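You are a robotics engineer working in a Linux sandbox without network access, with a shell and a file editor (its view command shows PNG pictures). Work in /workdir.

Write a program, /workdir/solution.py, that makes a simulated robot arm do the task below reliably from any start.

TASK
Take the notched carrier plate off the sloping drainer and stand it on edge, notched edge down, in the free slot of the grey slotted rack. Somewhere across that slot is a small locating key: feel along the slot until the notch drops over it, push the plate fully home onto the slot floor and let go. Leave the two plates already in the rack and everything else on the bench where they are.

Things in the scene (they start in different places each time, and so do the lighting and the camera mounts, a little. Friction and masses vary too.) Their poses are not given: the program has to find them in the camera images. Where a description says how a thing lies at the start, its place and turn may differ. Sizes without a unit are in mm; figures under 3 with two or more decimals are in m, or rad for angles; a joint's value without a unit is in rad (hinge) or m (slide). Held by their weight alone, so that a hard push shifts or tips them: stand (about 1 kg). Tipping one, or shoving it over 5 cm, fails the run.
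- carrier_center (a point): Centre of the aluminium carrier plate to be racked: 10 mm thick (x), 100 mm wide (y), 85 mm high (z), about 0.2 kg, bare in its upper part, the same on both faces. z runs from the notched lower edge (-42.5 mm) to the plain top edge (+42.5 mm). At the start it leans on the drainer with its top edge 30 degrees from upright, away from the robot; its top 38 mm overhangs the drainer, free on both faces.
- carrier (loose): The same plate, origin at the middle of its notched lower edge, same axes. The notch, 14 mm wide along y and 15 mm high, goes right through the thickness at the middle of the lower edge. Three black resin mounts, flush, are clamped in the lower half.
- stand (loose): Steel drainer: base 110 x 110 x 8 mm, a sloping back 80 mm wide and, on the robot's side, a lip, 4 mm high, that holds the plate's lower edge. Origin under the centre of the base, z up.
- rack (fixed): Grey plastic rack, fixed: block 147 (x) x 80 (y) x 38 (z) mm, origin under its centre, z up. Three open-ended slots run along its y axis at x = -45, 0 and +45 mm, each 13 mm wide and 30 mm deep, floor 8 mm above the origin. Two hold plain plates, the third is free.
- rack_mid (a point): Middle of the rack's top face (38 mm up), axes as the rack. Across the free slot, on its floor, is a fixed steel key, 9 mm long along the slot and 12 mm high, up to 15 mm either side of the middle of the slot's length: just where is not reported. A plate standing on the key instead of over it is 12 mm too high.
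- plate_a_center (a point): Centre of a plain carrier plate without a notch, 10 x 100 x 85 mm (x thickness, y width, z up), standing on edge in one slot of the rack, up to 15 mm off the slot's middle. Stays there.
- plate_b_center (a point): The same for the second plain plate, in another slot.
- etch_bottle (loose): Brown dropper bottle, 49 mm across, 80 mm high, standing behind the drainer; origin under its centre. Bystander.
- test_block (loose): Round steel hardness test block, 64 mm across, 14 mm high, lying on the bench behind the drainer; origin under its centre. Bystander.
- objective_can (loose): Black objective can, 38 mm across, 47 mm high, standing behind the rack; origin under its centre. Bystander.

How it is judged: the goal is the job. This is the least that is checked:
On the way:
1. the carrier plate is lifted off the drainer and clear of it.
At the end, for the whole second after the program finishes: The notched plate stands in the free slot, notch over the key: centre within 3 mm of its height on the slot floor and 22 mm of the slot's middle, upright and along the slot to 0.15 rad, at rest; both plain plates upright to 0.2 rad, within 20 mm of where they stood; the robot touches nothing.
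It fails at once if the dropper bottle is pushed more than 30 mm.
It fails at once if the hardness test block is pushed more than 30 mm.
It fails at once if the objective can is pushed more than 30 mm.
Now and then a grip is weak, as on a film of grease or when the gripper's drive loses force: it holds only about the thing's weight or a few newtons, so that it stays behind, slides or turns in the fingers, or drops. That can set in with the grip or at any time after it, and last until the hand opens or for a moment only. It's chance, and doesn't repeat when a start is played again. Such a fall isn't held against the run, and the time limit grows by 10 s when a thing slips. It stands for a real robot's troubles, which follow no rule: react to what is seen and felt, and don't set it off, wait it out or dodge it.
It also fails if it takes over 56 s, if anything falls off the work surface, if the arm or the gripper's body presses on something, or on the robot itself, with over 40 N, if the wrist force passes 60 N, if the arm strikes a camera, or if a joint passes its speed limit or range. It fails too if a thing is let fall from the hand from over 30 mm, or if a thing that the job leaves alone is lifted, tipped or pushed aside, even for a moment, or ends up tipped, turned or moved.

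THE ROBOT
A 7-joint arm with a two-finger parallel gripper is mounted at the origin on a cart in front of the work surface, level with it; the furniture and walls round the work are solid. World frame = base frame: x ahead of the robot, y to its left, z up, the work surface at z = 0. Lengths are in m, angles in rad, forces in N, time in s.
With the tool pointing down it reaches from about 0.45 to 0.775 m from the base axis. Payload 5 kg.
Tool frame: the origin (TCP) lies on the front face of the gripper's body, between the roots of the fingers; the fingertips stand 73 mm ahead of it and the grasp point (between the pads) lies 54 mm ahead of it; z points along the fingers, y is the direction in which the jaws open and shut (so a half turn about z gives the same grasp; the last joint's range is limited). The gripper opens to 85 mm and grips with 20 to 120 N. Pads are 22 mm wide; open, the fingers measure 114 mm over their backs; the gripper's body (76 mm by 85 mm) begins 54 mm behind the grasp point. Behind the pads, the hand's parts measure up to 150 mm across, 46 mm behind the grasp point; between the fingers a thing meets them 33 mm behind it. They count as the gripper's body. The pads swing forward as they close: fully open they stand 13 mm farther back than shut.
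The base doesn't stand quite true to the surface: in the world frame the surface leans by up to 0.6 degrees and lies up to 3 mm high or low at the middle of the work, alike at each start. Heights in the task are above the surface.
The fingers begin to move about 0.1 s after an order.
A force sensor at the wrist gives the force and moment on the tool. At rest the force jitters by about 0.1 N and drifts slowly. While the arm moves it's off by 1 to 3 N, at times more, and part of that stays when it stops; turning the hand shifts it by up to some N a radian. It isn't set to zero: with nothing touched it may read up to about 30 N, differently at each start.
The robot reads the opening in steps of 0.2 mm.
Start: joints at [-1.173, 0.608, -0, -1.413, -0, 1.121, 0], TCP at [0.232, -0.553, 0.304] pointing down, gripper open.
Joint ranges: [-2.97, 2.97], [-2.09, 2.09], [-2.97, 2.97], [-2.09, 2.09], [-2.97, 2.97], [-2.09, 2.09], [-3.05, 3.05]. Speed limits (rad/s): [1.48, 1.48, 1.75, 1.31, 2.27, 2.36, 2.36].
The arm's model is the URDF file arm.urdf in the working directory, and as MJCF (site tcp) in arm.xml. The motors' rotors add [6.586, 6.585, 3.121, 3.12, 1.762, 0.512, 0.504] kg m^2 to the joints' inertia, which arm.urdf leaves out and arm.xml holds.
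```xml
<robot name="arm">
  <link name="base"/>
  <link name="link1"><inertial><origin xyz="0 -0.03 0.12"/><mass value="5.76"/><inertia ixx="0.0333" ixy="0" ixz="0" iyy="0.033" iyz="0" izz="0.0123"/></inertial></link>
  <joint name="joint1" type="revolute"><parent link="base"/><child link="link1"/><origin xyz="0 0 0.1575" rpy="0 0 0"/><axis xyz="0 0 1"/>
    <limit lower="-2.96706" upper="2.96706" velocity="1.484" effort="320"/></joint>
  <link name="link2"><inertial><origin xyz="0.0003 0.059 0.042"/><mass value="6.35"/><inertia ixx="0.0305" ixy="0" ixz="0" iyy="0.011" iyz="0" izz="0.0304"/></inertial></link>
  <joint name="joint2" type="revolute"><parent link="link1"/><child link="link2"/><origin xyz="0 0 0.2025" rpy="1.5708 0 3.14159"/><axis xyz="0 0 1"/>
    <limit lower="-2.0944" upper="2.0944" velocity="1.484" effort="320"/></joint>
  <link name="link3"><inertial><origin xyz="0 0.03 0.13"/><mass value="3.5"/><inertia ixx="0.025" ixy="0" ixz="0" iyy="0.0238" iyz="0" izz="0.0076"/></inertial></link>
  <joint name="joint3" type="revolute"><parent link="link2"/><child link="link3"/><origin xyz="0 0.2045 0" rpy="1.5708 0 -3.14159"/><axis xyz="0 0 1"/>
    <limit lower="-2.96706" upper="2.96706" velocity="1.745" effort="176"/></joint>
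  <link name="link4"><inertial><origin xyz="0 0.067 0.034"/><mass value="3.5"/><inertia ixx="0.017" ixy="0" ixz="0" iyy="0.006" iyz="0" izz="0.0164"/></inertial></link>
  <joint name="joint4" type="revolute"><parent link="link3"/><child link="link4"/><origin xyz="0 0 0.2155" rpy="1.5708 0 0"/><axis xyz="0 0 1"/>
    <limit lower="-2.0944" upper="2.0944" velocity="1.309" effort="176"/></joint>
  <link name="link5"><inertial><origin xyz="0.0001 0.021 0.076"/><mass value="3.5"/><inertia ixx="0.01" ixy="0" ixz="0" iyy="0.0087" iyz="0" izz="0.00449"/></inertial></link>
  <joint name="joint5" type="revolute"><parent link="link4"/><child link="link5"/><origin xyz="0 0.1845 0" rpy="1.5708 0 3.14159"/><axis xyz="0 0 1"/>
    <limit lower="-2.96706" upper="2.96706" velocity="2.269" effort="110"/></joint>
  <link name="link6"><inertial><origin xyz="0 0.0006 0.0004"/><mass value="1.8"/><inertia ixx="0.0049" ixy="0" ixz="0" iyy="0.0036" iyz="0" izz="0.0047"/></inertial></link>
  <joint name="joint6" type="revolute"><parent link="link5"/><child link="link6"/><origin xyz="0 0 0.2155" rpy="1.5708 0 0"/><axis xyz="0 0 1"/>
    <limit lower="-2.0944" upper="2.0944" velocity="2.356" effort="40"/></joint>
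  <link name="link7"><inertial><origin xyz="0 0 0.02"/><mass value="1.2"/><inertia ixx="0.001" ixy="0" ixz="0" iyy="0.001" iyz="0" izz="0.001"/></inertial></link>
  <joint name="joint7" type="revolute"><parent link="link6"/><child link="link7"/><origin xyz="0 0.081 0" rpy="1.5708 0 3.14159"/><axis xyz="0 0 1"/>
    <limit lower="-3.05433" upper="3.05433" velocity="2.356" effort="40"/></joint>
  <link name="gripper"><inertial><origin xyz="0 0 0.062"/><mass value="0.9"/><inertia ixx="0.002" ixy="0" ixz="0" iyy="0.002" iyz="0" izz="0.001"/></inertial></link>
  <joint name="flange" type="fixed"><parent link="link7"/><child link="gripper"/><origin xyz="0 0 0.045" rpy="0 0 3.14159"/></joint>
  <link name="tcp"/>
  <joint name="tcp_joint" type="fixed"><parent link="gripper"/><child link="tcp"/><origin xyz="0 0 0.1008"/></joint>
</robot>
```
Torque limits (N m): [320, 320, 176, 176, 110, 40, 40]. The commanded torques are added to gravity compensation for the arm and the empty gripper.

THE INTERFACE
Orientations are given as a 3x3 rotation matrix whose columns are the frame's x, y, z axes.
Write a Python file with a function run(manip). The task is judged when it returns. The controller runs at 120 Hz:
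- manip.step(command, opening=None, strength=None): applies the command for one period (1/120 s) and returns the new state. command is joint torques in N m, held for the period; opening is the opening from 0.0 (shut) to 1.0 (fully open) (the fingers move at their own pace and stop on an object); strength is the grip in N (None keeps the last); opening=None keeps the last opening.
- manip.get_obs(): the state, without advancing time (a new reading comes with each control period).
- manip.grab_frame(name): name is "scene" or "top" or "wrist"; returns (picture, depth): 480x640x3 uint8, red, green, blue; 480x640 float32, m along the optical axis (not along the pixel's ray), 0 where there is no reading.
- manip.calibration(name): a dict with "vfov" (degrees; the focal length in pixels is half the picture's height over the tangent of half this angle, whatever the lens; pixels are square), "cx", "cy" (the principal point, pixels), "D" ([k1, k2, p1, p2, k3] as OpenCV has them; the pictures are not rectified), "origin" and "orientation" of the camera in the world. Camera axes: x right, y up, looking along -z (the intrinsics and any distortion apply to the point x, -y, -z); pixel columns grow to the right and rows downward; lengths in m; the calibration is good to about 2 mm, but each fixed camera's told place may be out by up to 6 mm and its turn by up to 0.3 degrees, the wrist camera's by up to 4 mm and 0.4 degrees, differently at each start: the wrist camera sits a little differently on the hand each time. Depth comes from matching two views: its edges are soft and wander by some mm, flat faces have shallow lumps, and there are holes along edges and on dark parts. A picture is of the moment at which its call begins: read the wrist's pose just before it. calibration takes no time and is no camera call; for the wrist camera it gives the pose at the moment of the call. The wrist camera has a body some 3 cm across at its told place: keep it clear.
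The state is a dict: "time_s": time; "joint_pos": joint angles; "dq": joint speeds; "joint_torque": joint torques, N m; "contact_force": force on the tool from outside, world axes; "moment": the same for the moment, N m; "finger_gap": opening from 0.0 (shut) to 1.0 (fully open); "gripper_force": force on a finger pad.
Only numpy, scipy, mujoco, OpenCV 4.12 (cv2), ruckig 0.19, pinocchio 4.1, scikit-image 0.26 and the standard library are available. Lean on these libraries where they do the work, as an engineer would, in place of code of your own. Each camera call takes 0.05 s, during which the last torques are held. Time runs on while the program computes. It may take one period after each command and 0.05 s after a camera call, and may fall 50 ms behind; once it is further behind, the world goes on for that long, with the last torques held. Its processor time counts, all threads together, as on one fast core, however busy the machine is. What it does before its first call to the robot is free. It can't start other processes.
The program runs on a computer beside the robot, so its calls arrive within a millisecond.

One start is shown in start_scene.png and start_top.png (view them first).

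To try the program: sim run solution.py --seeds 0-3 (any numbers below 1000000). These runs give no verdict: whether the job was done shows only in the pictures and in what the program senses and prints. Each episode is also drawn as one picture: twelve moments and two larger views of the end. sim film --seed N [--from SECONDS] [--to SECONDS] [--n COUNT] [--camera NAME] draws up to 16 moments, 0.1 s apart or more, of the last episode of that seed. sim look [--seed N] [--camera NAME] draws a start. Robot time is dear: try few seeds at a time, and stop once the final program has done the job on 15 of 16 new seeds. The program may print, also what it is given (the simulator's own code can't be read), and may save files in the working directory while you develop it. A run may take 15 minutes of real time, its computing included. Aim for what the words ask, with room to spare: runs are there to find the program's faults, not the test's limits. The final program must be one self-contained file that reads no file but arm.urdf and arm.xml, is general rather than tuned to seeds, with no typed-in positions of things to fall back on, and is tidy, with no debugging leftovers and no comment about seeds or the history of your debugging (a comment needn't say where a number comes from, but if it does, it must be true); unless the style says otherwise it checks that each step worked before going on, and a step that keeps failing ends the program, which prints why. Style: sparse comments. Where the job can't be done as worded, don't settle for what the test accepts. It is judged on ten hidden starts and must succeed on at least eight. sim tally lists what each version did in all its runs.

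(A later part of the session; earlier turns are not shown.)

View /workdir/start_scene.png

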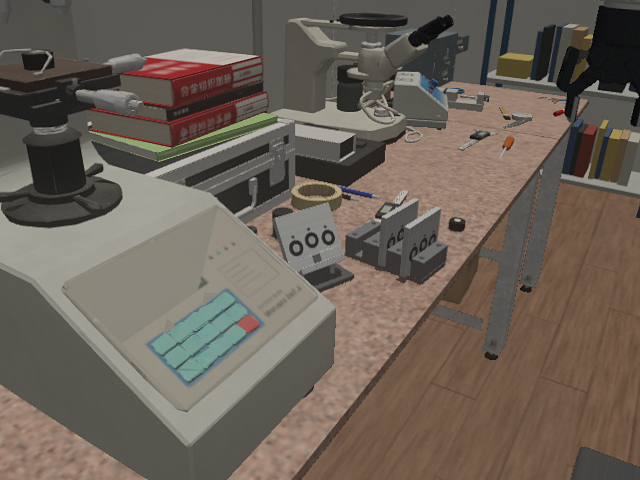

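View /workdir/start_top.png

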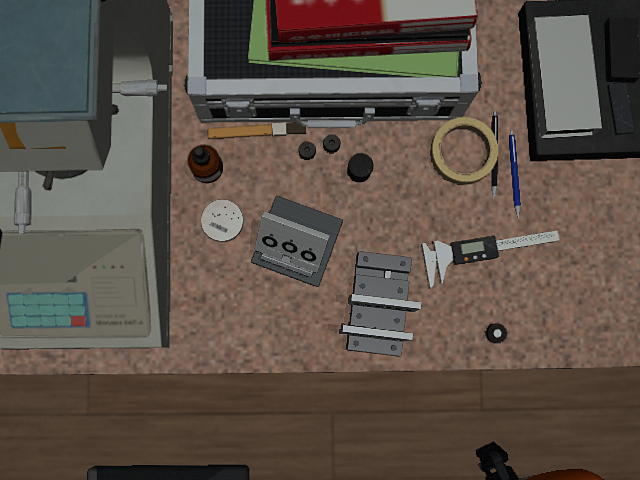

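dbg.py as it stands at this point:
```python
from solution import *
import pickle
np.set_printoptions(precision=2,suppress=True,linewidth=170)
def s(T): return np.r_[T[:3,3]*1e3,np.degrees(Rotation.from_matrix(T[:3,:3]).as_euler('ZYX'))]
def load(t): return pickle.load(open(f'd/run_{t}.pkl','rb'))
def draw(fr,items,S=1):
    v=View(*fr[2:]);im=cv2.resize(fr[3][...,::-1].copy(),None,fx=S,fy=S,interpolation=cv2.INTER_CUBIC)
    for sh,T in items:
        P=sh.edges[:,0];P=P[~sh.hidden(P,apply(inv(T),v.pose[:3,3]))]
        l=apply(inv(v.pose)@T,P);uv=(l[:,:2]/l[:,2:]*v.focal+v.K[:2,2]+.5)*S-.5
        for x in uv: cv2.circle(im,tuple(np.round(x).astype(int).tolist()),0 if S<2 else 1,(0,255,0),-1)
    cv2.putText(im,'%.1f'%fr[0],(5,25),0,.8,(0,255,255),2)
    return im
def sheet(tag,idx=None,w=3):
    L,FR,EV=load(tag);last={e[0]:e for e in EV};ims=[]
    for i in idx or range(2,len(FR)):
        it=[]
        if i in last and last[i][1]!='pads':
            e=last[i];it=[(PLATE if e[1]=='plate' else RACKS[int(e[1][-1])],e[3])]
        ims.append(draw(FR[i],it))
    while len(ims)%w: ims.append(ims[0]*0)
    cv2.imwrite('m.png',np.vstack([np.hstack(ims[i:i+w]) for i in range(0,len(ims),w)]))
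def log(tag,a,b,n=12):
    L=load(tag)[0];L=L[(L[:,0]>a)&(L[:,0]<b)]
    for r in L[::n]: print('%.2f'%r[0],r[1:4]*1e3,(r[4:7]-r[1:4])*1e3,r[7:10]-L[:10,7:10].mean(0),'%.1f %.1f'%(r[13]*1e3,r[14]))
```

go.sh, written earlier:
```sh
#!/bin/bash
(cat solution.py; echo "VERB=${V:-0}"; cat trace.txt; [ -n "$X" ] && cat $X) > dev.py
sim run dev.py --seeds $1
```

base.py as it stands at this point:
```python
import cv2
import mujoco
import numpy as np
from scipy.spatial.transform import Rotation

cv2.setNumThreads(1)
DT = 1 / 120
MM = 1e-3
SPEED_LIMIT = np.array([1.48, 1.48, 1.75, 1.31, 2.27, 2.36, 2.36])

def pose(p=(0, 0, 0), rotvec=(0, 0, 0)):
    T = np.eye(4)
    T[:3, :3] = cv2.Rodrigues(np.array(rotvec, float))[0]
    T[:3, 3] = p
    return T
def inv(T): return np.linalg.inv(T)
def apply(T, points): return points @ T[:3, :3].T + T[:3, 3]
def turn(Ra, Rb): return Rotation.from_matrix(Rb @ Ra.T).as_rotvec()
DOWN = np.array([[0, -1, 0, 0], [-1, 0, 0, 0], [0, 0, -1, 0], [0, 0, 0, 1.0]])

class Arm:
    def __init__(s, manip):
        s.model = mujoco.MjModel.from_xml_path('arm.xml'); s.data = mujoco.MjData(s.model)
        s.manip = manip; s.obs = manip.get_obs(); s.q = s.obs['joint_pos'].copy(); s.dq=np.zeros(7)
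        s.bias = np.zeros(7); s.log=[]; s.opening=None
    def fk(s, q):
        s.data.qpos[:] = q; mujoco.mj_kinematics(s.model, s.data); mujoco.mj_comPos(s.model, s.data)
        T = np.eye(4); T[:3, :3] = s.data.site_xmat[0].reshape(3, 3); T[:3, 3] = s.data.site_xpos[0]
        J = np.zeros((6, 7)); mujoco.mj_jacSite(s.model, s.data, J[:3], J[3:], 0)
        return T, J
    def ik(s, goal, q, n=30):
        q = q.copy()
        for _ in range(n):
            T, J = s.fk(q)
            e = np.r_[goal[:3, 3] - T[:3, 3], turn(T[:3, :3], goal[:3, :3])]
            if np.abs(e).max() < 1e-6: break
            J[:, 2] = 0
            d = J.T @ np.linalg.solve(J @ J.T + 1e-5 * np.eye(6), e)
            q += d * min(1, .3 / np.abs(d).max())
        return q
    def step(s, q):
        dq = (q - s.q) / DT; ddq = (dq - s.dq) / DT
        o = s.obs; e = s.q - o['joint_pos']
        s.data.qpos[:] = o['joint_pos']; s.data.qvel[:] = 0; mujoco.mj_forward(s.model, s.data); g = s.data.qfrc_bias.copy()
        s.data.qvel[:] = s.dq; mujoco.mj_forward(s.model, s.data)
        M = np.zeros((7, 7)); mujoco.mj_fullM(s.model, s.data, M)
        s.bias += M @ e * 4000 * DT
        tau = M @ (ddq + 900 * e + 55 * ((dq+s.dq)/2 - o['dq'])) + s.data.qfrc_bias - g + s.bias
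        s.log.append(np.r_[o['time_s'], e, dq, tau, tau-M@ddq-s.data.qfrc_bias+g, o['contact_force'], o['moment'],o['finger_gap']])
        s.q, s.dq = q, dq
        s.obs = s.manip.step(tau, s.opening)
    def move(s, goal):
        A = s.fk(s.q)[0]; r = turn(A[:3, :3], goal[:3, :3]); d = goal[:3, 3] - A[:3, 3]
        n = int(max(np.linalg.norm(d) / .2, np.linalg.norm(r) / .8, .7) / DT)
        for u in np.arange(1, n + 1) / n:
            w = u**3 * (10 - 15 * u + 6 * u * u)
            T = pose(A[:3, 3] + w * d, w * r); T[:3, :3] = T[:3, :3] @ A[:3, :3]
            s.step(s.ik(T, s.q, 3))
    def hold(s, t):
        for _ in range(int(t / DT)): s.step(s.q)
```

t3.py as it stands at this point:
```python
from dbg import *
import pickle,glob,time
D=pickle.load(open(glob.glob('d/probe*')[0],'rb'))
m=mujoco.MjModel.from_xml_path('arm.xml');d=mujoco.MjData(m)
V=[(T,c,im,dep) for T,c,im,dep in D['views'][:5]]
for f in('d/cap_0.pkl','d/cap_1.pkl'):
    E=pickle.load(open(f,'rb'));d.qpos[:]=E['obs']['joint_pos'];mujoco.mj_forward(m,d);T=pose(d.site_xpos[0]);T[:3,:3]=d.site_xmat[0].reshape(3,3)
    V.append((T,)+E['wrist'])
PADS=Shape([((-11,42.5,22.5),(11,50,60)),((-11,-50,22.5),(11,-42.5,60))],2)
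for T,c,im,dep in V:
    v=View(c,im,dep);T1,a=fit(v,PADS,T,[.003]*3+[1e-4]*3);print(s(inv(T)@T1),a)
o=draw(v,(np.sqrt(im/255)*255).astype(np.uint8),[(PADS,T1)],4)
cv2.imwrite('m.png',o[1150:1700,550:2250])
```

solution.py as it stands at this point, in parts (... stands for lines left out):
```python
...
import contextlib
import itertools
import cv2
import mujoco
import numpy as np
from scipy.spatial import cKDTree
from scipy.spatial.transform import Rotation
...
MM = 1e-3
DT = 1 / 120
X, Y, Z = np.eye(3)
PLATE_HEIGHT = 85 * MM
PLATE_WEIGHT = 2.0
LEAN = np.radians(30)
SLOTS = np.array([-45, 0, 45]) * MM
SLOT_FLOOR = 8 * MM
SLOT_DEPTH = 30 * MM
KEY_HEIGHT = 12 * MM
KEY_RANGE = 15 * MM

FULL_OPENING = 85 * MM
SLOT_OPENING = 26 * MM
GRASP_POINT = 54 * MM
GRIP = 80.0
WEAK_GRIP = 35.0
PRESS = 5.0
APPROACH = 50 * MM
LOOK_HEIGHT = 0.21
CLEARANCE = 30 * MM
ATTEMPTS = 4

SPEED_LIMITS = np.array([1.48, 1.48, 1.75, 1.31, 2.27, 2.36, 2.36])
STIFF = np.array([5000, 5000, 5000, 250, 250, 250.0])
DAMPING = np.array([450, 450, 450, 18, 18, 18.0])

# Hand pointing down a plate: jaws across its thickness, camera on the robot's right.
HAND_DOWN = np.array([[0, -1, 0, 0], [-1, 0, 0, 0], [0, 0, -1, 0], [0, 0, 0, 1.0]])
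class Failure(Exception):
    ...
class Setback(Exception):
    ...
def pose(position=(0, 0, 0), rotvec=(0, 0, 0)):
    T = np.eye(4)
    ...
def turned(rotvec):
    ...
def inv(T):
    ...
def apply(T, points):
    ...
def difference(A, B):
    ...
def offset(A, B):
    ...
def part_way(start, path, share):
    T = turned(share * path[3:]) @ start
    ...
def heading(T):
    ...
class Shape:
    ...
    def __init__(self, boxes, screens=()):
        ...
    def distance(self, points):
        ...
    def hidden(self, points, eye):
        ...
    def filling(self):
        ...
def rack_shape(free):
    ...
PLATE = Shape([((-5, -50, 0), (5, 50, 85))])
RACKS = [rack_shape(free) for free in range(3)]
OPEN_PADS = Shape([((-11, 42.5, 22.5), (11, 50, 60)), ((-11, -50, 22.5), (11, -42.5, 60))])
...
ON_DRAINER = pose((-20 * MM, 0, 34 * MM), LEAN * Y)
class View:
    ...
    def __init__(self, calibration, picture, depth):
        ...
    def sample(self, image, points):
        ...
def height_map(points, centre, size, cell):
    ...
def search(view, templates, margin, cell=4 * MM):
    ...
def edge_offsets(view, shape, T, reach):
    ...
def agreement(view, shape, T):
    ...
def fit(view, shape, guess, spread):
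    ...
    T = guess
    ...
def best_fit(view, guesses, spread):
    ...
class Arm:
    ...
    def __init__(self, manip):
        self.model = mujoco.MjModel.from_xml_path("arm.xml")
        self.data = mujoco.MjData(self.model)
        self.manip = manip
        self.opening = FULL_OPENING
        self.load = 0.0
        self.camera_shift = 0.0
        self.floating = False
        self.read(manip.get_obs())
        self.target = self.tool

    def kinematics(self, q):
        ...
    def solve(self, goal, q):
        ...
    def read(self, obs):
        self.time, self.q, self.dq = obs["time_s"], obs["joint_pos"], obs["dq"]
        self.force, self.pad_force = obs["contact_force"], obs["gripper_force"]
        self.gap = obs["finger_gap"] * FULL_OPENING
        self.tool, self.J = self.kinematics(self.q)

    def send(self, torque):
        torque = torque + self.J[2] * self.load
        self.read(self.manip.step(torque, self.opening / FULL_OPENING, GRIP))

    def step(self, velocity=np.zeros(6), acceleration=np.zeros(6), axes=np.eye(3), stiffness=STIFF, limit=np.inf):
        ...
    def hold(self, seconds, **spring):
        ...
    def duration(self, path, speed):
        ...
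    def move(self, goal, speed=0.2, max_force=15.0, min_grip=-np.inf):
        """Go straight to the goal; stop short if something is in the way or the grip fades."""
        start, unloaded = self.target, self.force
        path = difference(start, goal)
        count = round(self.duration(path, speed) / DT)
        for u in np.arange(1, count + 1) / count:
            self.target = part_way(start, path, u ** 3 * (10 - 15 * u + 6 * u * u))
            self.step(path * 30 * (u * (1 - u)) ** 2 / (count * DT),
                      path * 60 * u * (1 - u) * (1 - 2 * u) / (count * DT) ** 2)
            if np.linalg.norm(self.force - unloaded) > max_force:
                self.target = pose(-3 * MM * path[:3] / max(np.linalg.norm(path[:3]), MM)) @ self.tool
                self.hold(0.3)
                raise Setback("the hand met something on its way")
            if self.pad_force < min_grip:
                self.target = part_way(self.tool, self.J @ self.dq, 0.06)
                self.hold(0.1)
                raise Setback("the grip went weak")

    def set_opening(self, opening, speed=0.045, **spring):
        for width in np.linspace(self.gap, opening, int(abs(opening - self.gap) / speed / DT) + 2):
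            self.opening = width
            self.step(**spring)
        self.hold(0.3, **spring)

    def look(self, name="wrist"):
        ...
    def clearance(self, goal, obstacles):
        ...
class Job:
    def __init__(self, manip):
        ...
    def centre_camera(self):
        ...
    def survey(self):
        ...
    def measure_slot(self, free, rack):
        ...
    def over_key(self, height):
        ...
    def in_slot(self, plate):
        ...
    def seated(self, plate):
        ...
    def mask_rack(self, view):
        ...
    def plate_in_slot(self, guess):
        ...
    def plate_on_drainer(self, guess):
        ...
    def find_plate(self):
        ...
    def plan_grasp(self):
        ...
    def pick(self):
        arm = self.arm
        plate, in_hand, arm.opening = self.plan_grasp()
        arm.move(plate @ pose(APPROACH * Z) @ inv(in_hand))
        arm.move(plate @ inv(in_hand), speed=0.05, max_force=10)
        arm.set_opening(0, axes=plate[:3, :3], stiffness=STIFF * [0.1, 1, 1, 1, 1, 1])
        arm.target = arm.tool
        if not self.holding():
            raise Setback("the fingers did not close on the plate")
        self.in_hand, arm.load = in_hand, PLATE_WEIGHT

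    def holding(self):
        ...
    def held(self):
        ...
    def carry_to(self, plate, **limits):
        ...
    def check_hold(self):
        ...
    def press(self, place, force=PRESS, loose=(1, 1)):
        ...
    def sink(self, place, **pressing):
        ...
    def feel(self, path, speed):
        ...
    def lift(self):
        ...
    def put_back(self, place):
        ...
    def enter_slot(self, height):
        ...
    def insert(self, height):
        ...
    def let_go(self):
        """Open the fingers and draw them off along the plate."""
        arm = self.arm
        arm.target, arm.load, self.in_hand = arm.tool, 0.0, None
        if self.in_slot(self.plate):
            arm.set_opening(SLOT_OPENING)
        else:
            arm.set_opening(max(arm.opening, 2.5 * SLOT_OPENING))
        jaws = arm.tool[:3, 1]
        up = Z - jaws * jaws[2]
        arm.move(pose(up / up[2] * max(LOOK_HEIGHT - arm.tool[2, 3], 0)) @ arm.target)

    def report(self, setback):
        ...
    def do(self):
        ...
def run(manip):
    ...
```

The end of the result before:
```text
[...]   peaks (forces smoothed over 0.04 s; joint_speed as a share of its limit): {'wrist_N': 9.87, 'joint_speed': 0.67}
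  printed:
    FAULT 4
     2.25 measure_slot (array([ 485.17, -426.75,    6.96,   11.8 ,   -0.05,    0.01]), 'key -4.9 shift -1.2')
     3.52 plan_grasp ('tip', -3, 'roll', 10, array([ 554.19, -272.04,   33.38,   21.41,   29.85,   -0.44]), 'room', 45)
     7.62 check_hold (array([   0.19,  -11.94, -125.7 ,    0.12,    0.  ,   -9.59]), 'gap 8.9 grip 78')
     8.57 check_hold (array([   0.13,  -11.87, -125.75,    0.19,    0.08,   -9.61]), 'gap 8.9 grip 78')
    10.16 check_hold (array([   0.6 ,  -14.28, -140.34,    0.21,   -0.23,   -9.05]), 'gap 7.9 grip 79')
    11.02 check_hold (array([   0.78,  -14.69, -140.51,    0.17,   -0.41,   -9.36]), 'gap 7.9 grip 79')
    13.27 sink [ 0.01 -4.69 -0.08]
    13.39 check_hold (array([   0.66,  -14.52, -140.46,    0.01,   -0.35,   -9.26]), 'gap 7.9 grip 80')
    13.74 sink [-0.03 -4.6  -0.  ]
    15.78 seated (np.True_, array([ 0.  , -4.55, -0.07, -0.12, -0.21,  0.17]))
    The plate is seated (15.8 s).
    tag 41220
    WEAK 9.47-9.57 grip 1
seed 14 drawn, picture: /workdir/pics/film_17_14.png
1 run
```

```bash
cd /workdir; python -c "
from dbg import *
log('42508',16.7,18.4,3)
for t in ['42508','41337','41706','43622','41220']:
  L=load(t)[0];f=L[:,7:10]-L[0,7:10];n=np.linalg.norm(f,axis=1);print(t,n.max(),L[n.argmax(),0],f[n.argmax()])
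"; sim film --seed 10 --from 16.8 --to 18.4 --n 6 --camera wrist
```

```text
16.71 [ 623.33 -271.13  142.91] [-5.03 -0.64  2.27] [-0.11  0.01 -0.08] 27.2 0.0
16.73 [ 623.33 -271.06  142.88] [-5.03 -0.71  2.3 ] [ 0.01 -0.11  0.08] 26.1 0.0
16.76 [ 623.3  -271.02  142.88] [-5.   -0.75  2.31] [0.21 0.   0.05] 25.0 0.0
16.78 [ 623.23 -271.03  142.9 ] [-4.93 -0.74  2.28] [-0.04  0.09 -0.06] 23.9 0.0
16.81 [ 623.22 -271.01  142.91] [-4.92 -0.76  2.27] [0.02 0.04 0.04] 22.8 0.0
16.83 [ 623.1  -271.02  142.9 ] [-4.8  -0.75  2.28] [-0.13  0.1   0.05] 21.7 0.0
16.86 [ 623.06 -271.04  142.98] [-4.76 -0.73  2.2 ] [-0.02 -0.15  0.21] 20.6 0.0
16.88 [ 622.95 -271.08  143.01] [-4.65 -0.69  2.18] [ 0.02 -0.14  0.09] 19.5 0.0
16.91 [ 622.88 -271.12  143.09] [-4.58 -0.65  2.09] [ 0.07 -0.12  0.17] 18.4 0.0
16.93 [ 622.75 -271.17  143.11] [-4.45 -0.6   2.07] [-0.87 -0.36  0.99] 17.2 0.9
16.96 [ 622.53 -271.16  143.29] [-4.23 -0.61  1.89] [-3.76 -1.88  4.88] 16.1 3.0
16.98 [ 622.16 -271.28  143.54] [-3.86 -0.49  1.65] [-3.58 -0.91  3.98] 15.0 2.4
17.01 [ 621.88 -271.42  143.87] [-3.58 -0.35  1.31] [-3.23  0.22  3.15] 13.9 2.0
17.03 [ 621.59 -271.54  144.11] [-3.29 -0.23  1.07] [-3.07  0.67  2.43] 12.8 3.8
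17.06 [ 621.25 -271.56  144.26] [-2.95 -0.21  0.93] [-7.89 -0.14  1.08] 11.9 9.1
17.08 [ 620.85 -271.73  144.43] [-2.55 -0.04  0.75] [-2.91 -0.31  6.79] 10.9 20.2
17.11 [ 620.47 -271.81  144.69] [-2.16  0.04  0.49] [-6.75 -0.82  7.82] 10.1 36.8
17.13 [ 619.96 -271.96  145.12] [-1.66  0.19  0.06] [-9.57 -1.25  6.84] 9.3 55.2
17.16 [ 619.48 -272.18  145.45] [-1.18  0.41 -0.27] [-5.53  2.82 14.1 ] 8.9 78.5
17.18 [ 619.31 -272.24  145.7 ] [-1.01  0.47 -0.51] [-3.75  0.39  1.29] 8.9 77.6
17.21 [ 619.25 -272.24  145.73] [-0.95  0.47 -0.55] [-3.2   1.03  3.5 ] 8.9 77.8
17.23 [ 619.19 -272.17  145.73] [-0.89  0.4  -0.55] [-2.96  0.01  5.41] 8.9 78.1
17.26 [ 619.11 -272.22  145.81] [-0.81  0.45 -0.62] [-2.97 -0.37  4.13] 8.9 78.0
17.28 [ 619.01 -272.19  145.82] [-0.71  0.42 -0.64] [-2.34 -0.25  4.37] 8.9 78.2
17.31 [ 618.92 -272.23  145.86] [-0.62  0.46 -0.68] [-2.05 -0.26  4.12] 8.9 78.3
17.33 [ 618.84 -272.2   145.92] [-0.54  0.43 -0.74] [-1.51 -0.12  4.26] 8.9 78.3
17.36 [ 618.74 -272.18  145.95] [-0.44  0.41 -0.77] [-1.1  -0.13  4.3 ] 8.9 78.3
17.38 [ 618.67 -272.15  146.01] [-0.37  0.38 -0.83] [-0.43 -0.5   4.5 ] 8.9 78.4
17.41 [ 618.6  -272.09  146.04] [-0.29  0.32 -0.86] [ 0.19 -0.66  4.47] 8.9 78.4
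17.43 [ 618.5  -272.1   146.11] [-0.2   0.33 -0.93] [ 0.63 -0.69  4.17] 8.9 78.4
17.46 [ 618.41 -272.09  146.15] [-0.11  0.32 -0.97] [ 1.18 -0.76  4.28] 8.9 78.5
17.48 [ 618.33 -272.09  146.19] [-0.03  0.32 -1.01] [ 1.23 -0.71  3.9 ] 8.9 78.4
17.51 [ 618.22 -272.08  146.22] [ 0.08  0.31 -1.04] [ 1.91 -0.68  3.83] 8.9 78.5
17.53 [ 618.18 -272.03  146.41] [ 0.06 -0.04 -0.15] [-1.31 -0.29 -3.11] 8.9 77.5
17.56 [ 618.25 -271.98  146.79] [ 0.12 -0.06 -0.27] [-0.42  0.05 -3.76] 8.9 77.6
17.58 [ 618.29 -271.94  147.31] [-1.31 -0.21 -3.  ] [-0.41  0.7   3.16] 8.9 78.5
17.61 [ 618.12 -271.98  147.11] [-1.15 -0.17 -2.8 ] [-0.46 -0.12 -2.32] 8.9 78.5
17.63 [ 617.89 -272.02  146.54] [-0.91 -0.12 -2.23] [ 2.95 -1.49  5.19] 8.9 80.1
17.66 [ 617.88 -272.05  146.42] [-0.9  -0.1  -2.11] [ 7.48 -0.16 16.31] 8.9 81.3
17.68 [ 617.87 -272.08  146.55] [-0.9  -0.07 -2.24] [ 3.41 -0.09  6.71] 8.9 79.8
17.71 [ 617.85 -272.07  146.51] [-0.87 -0.07 -2.2 ] [ 4.81 -0.63  8.61] 8.9 80.1
17.73 [ 617.86 -272.06  146.54] [-0.88 -0.09 -2.23] [ 5.1  -0.54  9.51] 8.9 80.2
17.76 [ 617.8  -272.11  146.55] [-0.83 -0.04 -2.24] [ 4.86 -0.35  8.78] 8.9 80.1
17.78 [ 617.81 -272.09  146.58] [-0.83 -0.06 -2.27] [ 5.02 -0.44  8.98] 8.9 80.2
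17.81 [ 617.79 -272.11  146.57] [-0.82 -0.04 -2.26] [ 5.19 -0.62  9.09] 8.9 80.2
17.83 [ 617.78 -272.12  146.59] [-0.8  -0.03 -2.28] [ 5.15 -0.33  9.01] 8.9 80.2
17.86 [ 617.75 -272.15  146.59] [-0.78  0.   -2.28] [ 5.27 -0.36  9.  ] 8.9 80.2
17.88 [ 617.76 -272.1   146.61] [-0.79 -0.05 -2.3 ] [ 5.14 -0.4   9.15] 8.9 80.2
17.91 [ 617.76 -272.09  146.6 ] [-0.78 -0.06 -2.29] [ 5.24 -0.47  8.76] 8.9 80.2
17.93 [ 617.73 -272.13  146.59] [-0.76 -0.02 -2.28] [ 5.22 -0.36  8.94] 8.9 80.3
17.96 [ 617.75 -272.13  146.61] [-0.77 -0.02 -2.3 ] [ 5.32 -0.5   9.15] 8.9 80.3
17.98 [ 617.73 -272.09  146.62] [-0.75 -0.06 -2.31] [ 5.38 -0.54  9.29] 8.9 80.3
18.05 [ 617.89 -272.13  147.09] [-1.27 -0.67 -3.36] [-0.91  0.74 -1.67] 8.9 78.4
18.07 [ 618.02 -272.22  147.19] [-1.4  -0.58 -3.46] [-1.56  0.39 -1.13] 8.9 78.3
18.10 [ 618.03 -272.35  147.17] [-1.42 -0.45 -3.44] [-1.71  0.74 -0.61] 8.9 78.3
18.12 [ 618.01 -272.48  147.11] [-1.39 -0.32 -3.38] [-1.47  0.41 -0.9 ] 8.9 78.5
18.15 [ 617.93 -272.55  146.95] [-1.31 -0.25 -3.22] [-1.6   0.12 -1.02] 8.9 78.4
18.18 [ 617.92 -272.63  146.88] [-1.3  -0.17 -3.15] [-0.95 -0.22  0.11] 8.9 78.6
18.20 [ 617.91 -272.65  146.83] [-1.29 -0.15 -3.1 ] [0.21 0.41 2.54] 8.9 78.8
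18.23 [ 617.89 -272.63  146.82] [-1.28 -0.17 -3.09] [-0.29  0.71  1.09] 8.9 78.7
18.25 [ 617.88 -272.62  146.83] [-1.26 -0.18 -3.1 ] [-0.83  0.53  0.08] 8.9 78.7
18.27 [ 617.87 -272.58  146.83] [-1.25 -0.22 -3.1 ] [-0.6   0.17  0.69] 8.9 78.8
18.30 [ 617.87 -272.59  146.84] [-1.25 -0.21 -3.11] [-0.13  0.39  1.06] 8.9 78.7
18.32 [ 617.87 -272.53  146.85] [-1.26 -0.26 -3.12] [-0.1   0.42  0.83] 8.9 78.7
18.35 [ 617.81 -272.61  146.84] [0.03 0.03 0.03] [0.22 0.18 0.56] 8.9 78.7
18.38 [ 617.84 -272.51  146.92] [-0.   -0.06 -0.05] [ 0.2  -0.01  0.13] 8.9 78.8
42508 21.837309087663634 17.6417 [10.78 -1.74 18.91]
41337 25.43945719137092 15.4833 [-3.09  2.73 25.1 ]
41706 25.95876690936186 26.1833 [-3.04 -1.54 25.73]
43622 20.214822988179243 31.225 [-0.96  3.03 19.96]
41220 20.561126653155842 13.0917 [-2.85  4.28 19.91]
picture: /workdir/pics/part_1_10.png
```

```bash
cd /workdir; python - <<'E'
s=open('solution.py').read()
def rep(a,b):
    global s
    assert s.count(a)==1,a
    s=s.replace(a,b)
rep('''        arm.set_opening(0, axes=plate[:3, :3], stiffness=STIFF * [0.1, 1, 1, 1, 1, 1])
        arm.target = arm.tool
''','''        arm.set_opening(0, axes=plate[:3, :3], stiffness=STIFF * [0.5, 1, 1, 1, 1, 1])
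        arm.target = arm.tool
        arm.hold(0.1)
''')
rep('''        self.read(manip.get_obs())
        self.target''','''        obs = manip.get_obs()
        self.force = obs["contact_force"]
        self.read(obs)
        self.target''')
rep('''        self.force, self.pad_force = obs["contact_force"], obs["gripper_force"]
''','''        self.force = 0.6 * self.force + 0.4 * obs["contact_force"]
        self.pad_force = obs["gripper_force"]
''')
rep('pose(-3 * MM * path','pose(-1.5 * MM * path')
rep('''        torque = torque + self.J[2] * self.load
        self.read(self.manip.step(torque, self.opening / FULL_OPENING, GRIP))''','''        if not self.load:
            self.grip = GRIP
        elif self.pad_force < WEAK_GRIP:
            self.grip = FULL_GRIP
        self.read(self.manip.step(torque + self.J[2] * self.load, self.opening / FULL_OPENING, self.grip))''')
rep('        self.load = 0.0\n','        self.grip = GRIP\n        self.load = 0.0\n')
rep('GRIP = 80.0\n','GRIP = 80.0\nFULL_GRIP = 120.0\n')
rep('arm.set_opening(max(arm.opening, 2.5 * SLOT_OPENING))','arm.set_opening(FULL_OPENING, speed=0.08)')
rep('ATTEMPTS = 4','ATTEMPTS = 5')
rep("self.hold(0.3, **spring)","self.hold(0.2, **spring)")
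open('solution.py','w').write(s)
E
./go.sh 20-27 | grep -v "check_hold.*grip 7[0-9]\|drawn"
```

```text
seed 20: ran (17.28 s, 0.23 s of it while the program computed)
  peaks (forces smoothed over 0.04 s; joint_speed as a share of its limit): {'wrist_N': 7.17, 'joint_speed': 0.62}
  printed:
     2.46 measure_slot (array([ 535.81, -429.59,    7.2 ,    1.4 ,   -0.06,    0.02]), 'key 13.4 shift -0.6')
     3.71 plan_grasp ('tip', -3, 'roll', 0, array([ 451.33, -252.36,   34.79,  -23.48,   29.59,    0.21]), 'room', 114)
    13.29 sink [ 0.05 13.35  1.95]
    13.77 sink [ 0.1  13.33  1.89]
    15.62 seated (np.True_, array([-0.  , 12.92,  0.58,  0.75,  0.45,  0.36]))
    The plate is seated (15.6 s).
    tag 44250
seed 21: ran (17.87 s, 0.28 s of it while the program computed)
  peaks (forces smoothed over 0.04 s; joint_speed as a share of its limit): {'wrist_N': 7.47, 'joint_speed': 0.63}
  printed:
     2.90 measure_slot (array([ 588.34, -396.27,    6.21,  -14.  ,    0.2 ,    0.05]), 'key 12.8 shift -0.2')
     4.16 plan_grasp ('tip', -3, 'roll', 10, array([ 483.03, -211.02,   33.34,   11.27,   29.82,    0.4 ]), 'room', 45)
    13.75 sink [ 0.03 12.74  0.24]
    14.22 sink [ 0.07 12.57  0.41]
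    16.21 seated (np.True_, array([-0.01, 10.04,  0.14, -0.13,  0.1 , -0.15]))
    The plate is seated (16.2 s).
    tag 43506
seed 22: ran (18.52 s, 0.17 s of it while the program computed)
  peaks (forces smoothed over 0.04 s; joint_speed as a share of its limit): {'wrist_N': 7.71, 'joint_speed': 0.61}
  printed:
     3.02 measure_slot (array([ 601.59, -419.83,    5.4 ,    5.58,   -0.  ,    0.1 ]), 'key -13.4 shift -0.8')
     4.59 plan_grasp ('tip', -3, 'roll', 0, array([ 447.63, -241.48,   31.72,   -6.38,   30.67,   -1.07]), 'room', 69)
    14.49 sink [ -0.05 -13.31  -0.38]
    14.97 sink [  0.13 -13.26  -0.35]
    16.87 seated (np.True_, array([  0.  , -12.73,  -0.14,  -0.52,  -0.05,   0.07]))
    The plate is seated (16.9 s).
    tag 43845
seed 23: ran (17.14 s, 0.1 s of it while the program computed)
  peaks (forces smoothed over 0.04 s; joint_speed as a share of its limit): {'wrist_N': 7.93, 'joint_speed': 0.57}
  printed:
     2.67 measure_slot (array([ 588.91, -393.83,    9.09,  -13.46,   -0.01,   -0.01]), 'key 5.7 shift -0.9')
     3.92 plan_grasp ('tip', -3, 'roll', 0, array([ 445.62, -268.21,   36.35,   11.9 ,   30.37,   -0.52]), 'room', 52)
    13.14 sink [0.03 5.62 0.43]
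    13.62 sink [0.09 5.65 0.59]
    15.48 seated (np.True_, array([-0.01,  6.28,  0.42, -0.61, -0.25,  0.5 ]))
    The plate is seated (15.5 s).
    tag 41936
seed 24: ran (18.47 s, 0.12 s of it while the program computed)
  peaks (forces smoothed over 0.04 s; joint_speed as a share of its limit): {'wrist_N': 7.67, 'joint_speed': 0.6}
  printed:
     3.33 measure_slot (array([ 631.45, -408.  ,    4.93,    0.51,    0.04,   -0.03]), 'key -3.8 shift 2.7')
     5.03 plan_grasp ('tip', -3, 'roll', 0, array([ 472.8 , -258.16,   31.49,   -4.39,   29.3 ,    0.01]), 'room', 76)
    14.45 sink [-0.04 -3.97  0.76]
    14.93 sink [-0.01 -3.71  0.91]
    16.82 seated (np.True_, array([ 0.02, -4.08,  0.1 ,  0.51,  0.54,  0.33]))
    The plate is seated (16.8 s).
    tag 43457
seed 25: ran (17.84 s, 0.08 s of it while the program computed)
  peaks (forces smoothed over 0.04 s; joint_speed as a share of its limit): {'wrist_N': 7.22, 'joint_speed': 0.58}
  printed:
     2.30 measure_slot (array([ 518.7 , -421.17,    7.46,   -5.21,   -0.06,    0.  ]), 'key -9.8 shift 2.1')
     3.58 plan_grasp ('tip', -3, 'roll', 10, array([ 535.93, -193.38,   33.91,   -1.78,   29.31,   -0.12]), 'room', 31)
    13.72 sink [ 0.02 -9.89 -0.23]
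    14.19 sink [-0.11 -9.91 -0.37]
    16.18 seated (np.True_, array([ 0.  , -9.69, -0.27,  0.25,  0.24,  0.08]))
    The plate is seated (16.2 s).
    tag 41788
seed 26: ran (17.68 s, 0.08 s of it while the program computed)
  peaks (forces smoothed over 0.04 s; joint_speed as a share of its limit): {'wrist_N': 6.86, 'joint_speed': 0.62}
  printed:
     2.12 measure_slot (array([ 444.97, -429.13,    7.02,    7.14,   -0.  ,    0.03]), 'key -0.1 shift 0.7')
     3.46 plan_grasp ('tip', -10, 'roll', 10, array([ 458.28, -227.73,   33.79,   35.45,   29.38,    0.38]), 'room', 39)
    13.56 sink [ 0.04 -0.25  0.93]
    14.03 sink [ 0.01 -0.51  0.73]
    16.02 seated (np.True_, array([-0.01,  0.65,  0.05,  0.29,  0.33,  0.42]))
    The plate is seated (16.0 s).
    tag 41498
seed 27: ran (17.69 s, 0.11 s of it while the program computed)
  peaks (forces smoothed over 0.04 s; joint_speed as a share of its limit): {'wrist_N': 9.68, 'joint_speed': 0.64}
  printed:
     2.58 measure_slot (array([ 574.11, -402.31,    5.  ,   -5.65,    0.02,    0.05]), 'key -9.2 shift -2.7')
     4.22 plan_grasp ('tip', -3, 'roll', 0, array([ 425.64, -196.39,   31.58,   -6.62,   29.67,    0.09]), 'room', 51)
    13.67 sink [-0.06 -9.14 -0.26]
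    14.14 sink [-0.09 -9.15 -0.25]
    16.03 seated (np.True_, array([-0.02, -9.07, -0.3 , -0.21, -0.13,  0.02]))
    The plate is seated (16.0 s).
    tag 42445
8 run
```

```bash
cd /workdir; cat > t5.py <<'E'
from dbg import *
import glob,copy
for f in sorted(glob.glob('d/run_*')):
    L,FR,EV=pickle.load(open(f,'rb'));v=View(*FR[1][2:]);out=[]
    rack=[e for e in EV if e[1].startswith('rack')];pl=[e for e in EV if e[1]=='plate'][0]
    import solution,builtins
    for T,mg in(([r.filling() for r in RACKS],.012),([apply(ON_DRAINER,PLATE.filling())],.02)):
        got=[]
        def mymin(x,*a,**k):
            if isinstance(x,list) and len(x)>40: got.append(builtins.min(x)[0])
            return builtins.min(x,*a,**k)
        solution.min=mymin
        n,P=search(v,T,mg);w=copy.copy(v);w.cloud=v.cloud[np.linalg.norm(v.cloud[:,:2]-P[:2,3],axis=1)>.075];search(w,T,mg);out+=got
    print(f[6:11],np.array(out),len(rack),'%.2f %.2f'%(rack[-1][4],pl[4]),offset(pl[2],pl[3])*([1e3]*3+[57]*3))
del solution.min
D=pickle.load(open('d/cap_0.pkl','rb'))
class M:
    def get_obs(s): return D['obs']
    def step(s,*a): return D['obs']
    def calibration(s,n): return D[n][0]
    def grab_frame(s,n): return D[n][1:]
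j=Job(M());j.survey();j.slot=pose((.5,-.4,.008))
for x in(.42,.5,.58):
  for y in(-.19,-.28):
    for yaw in(-35,20,40):
        j.plate=pose((x,y,.034),np.radians(yaw)*Z)@turned(LEAN*Y)
        try:
            r=j.plan_grasp();print(x,y,yaw,'tip',round(offset(j.plate,r[0])[4]*57.3),'roll',round(np.degrees(np.arcsin(r[1][2,1]))),np.array([j.arm.clearance(S@inv(r[1]),j.obstacles) for S in(r[0],r[0]@pose(.065*Z),pose(.08*Z)@r[0])])*1e3)
        except Failure as e: print(x,y,yaw,e)
E
python t5.py; sed -i 's/+.075:s.opening=.0105/+.4:s.opening=.0105/' inj.txt; echo 4 > d/count; X=inj.txt ./go.sh 30
```

```text
41220 [0.12 0.36 0.06 0.28] 1 1.00 0.90 [ 3.4  -3.82  1.19  0.85 -0.11 -2.22]
41247 [0.13 0.36 0.09 0.29] 1 1.00 0.71 [ 7.54 -5.55  1.09 -3.83  0.9   5.5 ]
41337 [0.14 0.34 0.09 0.31] 1 1.00 0.81 [ 6.41  7.07  0.46  2.85  0.01 -4.54]
41498 [0.15 0.37 0.11 0.29] 1 1.00 0.81 [ 5.24  2.1   2.84  2.59 -0.6  -3.94]
41706 [0.17 0.37 0.07 0.28] 1 1.00 0.89 [ 0.78 -6.55  1.7   0.6  -0.56 -0.52]
41788 [0.17 0.41 0.08 0.31] 1 0.99 0.84 [ 8.74  2.93  4.95  0.75 -0.69 -1.53]
41936 [0.18 0.38 0.06 0.34] 1 1.00 0.85 [ 2.03  4.68  3.86 -0.45  0.32 -0.07]
42025 [0.14 0.38 0.09 0.29] 2 1.00 0.82 [ 1.36  5.66  2.59  0.72 -0.43 -0.44]
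42213 [0.16 0.39 0.06 0.31] 1 1.00 0.90 [-2.49  3.93 -3.    0.64 -0.4  -0.91]
42445 [0.13 0.36 0.06 0.31] 1 1.00 0.85 [ 1.74  2.24 -1.79 -2.57 -0.33  4.64]
42508 [0.13 0.35 0.06 0.32] 1 1.00 0.83 [ 3.3   1.36 -0.82  0.64 -0.75 -1.  ]
43457 [0.13 0.35 0.06 0.29] 2 1.00 0.88 [ 10.96 -12.23   3.41   0.19  -0.68  -0.35]
43506 [0.15 0.39 0.09 0.29] 1 1.00 0.86 [ 1.68 -6.27  0.2  -1.22 -0.18  2.81]
43585 [0.12 0.35 0.05 0.29] 1 1.00 0.83 [ 9.4   1.07  4.5   0.13 -0.4   0.31]
43622 [0.24 0.4  0.06 0.28] 1 1.00 0.88 [-2.24  2.35 -0.95  1.44 -0.26 -2.96]
43716 [0.14 0.37 0.07 0.28] 1 0.99 0.84 [ 1.48  2.78  1.11  2.3  -0.33 -3.59]
43738 [0.13 0.38 0.07 0.29] 1 1.00 0.86 [ 6.43  3.55  3.73 -0.15 -0.23  0.07]
43803 [0.21 0.38 0.07 0.32] 2 1.00 0.86 [ 8.83 -1.97 -0.06 -2.23 -0.37  4.67]
43845 [0.16 0.4  0.06 0.32] 2 1.00 0.77 [ 5.32  6.02  0.36  2.1   0.8  -5.48]
44250 [0.16 0.39 0.05 0.3 ] 1 1.00 0.62 [-0.35 -0.86  0.84 -0.04  0.32  0.81]
0.42 -0.19 -35 tip -3 roll 0 [ 77.35 100.31 108.42]
0.42 -0.19 20 tip -10 roll 20 [37.   33.71 52.24]
0.42 -0.19 40 tip -17 roll 20 [18.96 26.33 46.99]
0.42 -0.28 -35 tip -3 roll 0 [inf inf inf]
0.42 -0.28 20 tip -3 roll 0 [103.69  54.07  69.96]
0.42 -0.28 40 tip -3 roll 0 [78.75 36.12 51.26]
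0.5 -0.19 -35 tip -3 roll 0 [56.06 84.28 83.04]
0.5 -0.19 20 tip -10 roll 20 [38.05 27.23 38.76]
0.5 -0.19 40 tip -17 roll 20 [14.66 10.17 27.71]
0.5 -0.28 -35 tip -3 roll 0 [inf inf inf]
0.5 -0.28 20 tip -3 roll 0 [51.34 24.82 37.24]
0.5 -0.28 40 tip -10 roll 0 [64.47 24.03 38.47]
0.58 -0.19 -35 tip -3 roll 0 [55.7  56.84 63.58]
0.58 -0.19 20 tip -17 roll 20 [37.52 33.27 42.31]
0.58 -0.19 40 tip -17 roll 20 [13.47  2.8  10.32]
0.58 -0.28 -35 tip -10 roll 0 [89.18 74.66 97.51]
0.58 -0.28 20 tip -10 roll 10 [68.85 55.62 64.52]
0.58 -0.28 40 tip -17 roll 0 [54.87 29.41 37.77]
seed 30: ran (17.68 s, 0.33 s of it while the program computed)
  peaks (forces smoothed over 0.04 s; joint_speed as a share of its limit): {'wrist_N': 4.15, 'joint_speed': 0.67}
  printed:
    FAULT 4
     2.78 measure_slot (array([ 452.81, -403.6 ,    4.58,    3.2 ,   -0.01,    0.03]), 'key 10.5 shift -0.6')
     4.22 plan_grasp ('tip', -17, 'roll', 20, array([ 560.44, -212.  ,   30.73,   25.29,   29.72,   -0.31]), 'room', 45)
     8.60 check_hold (array([   0.21,  -22.37, -122.54,   -0.09,   -0.  ,  -19.59]), 'gap 9.3 grip 46')
     9.54 check_hold (array([   0.63,  -22.26, -122.53,    0.11,   -0.21,  -19.48]), 'gap 9.3 grip 46')
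    11.2 s: the plate left the fingers
    Stopped at 16.0 s: the plate stands neither on the drainer nor in the slot, and cannot be gripped lying down.
    tag 40243
    WEAK 8.27-11.59 grip 46
seed 30 drawn, picture: /workdir/pics/film_26_30.png
1 run
```

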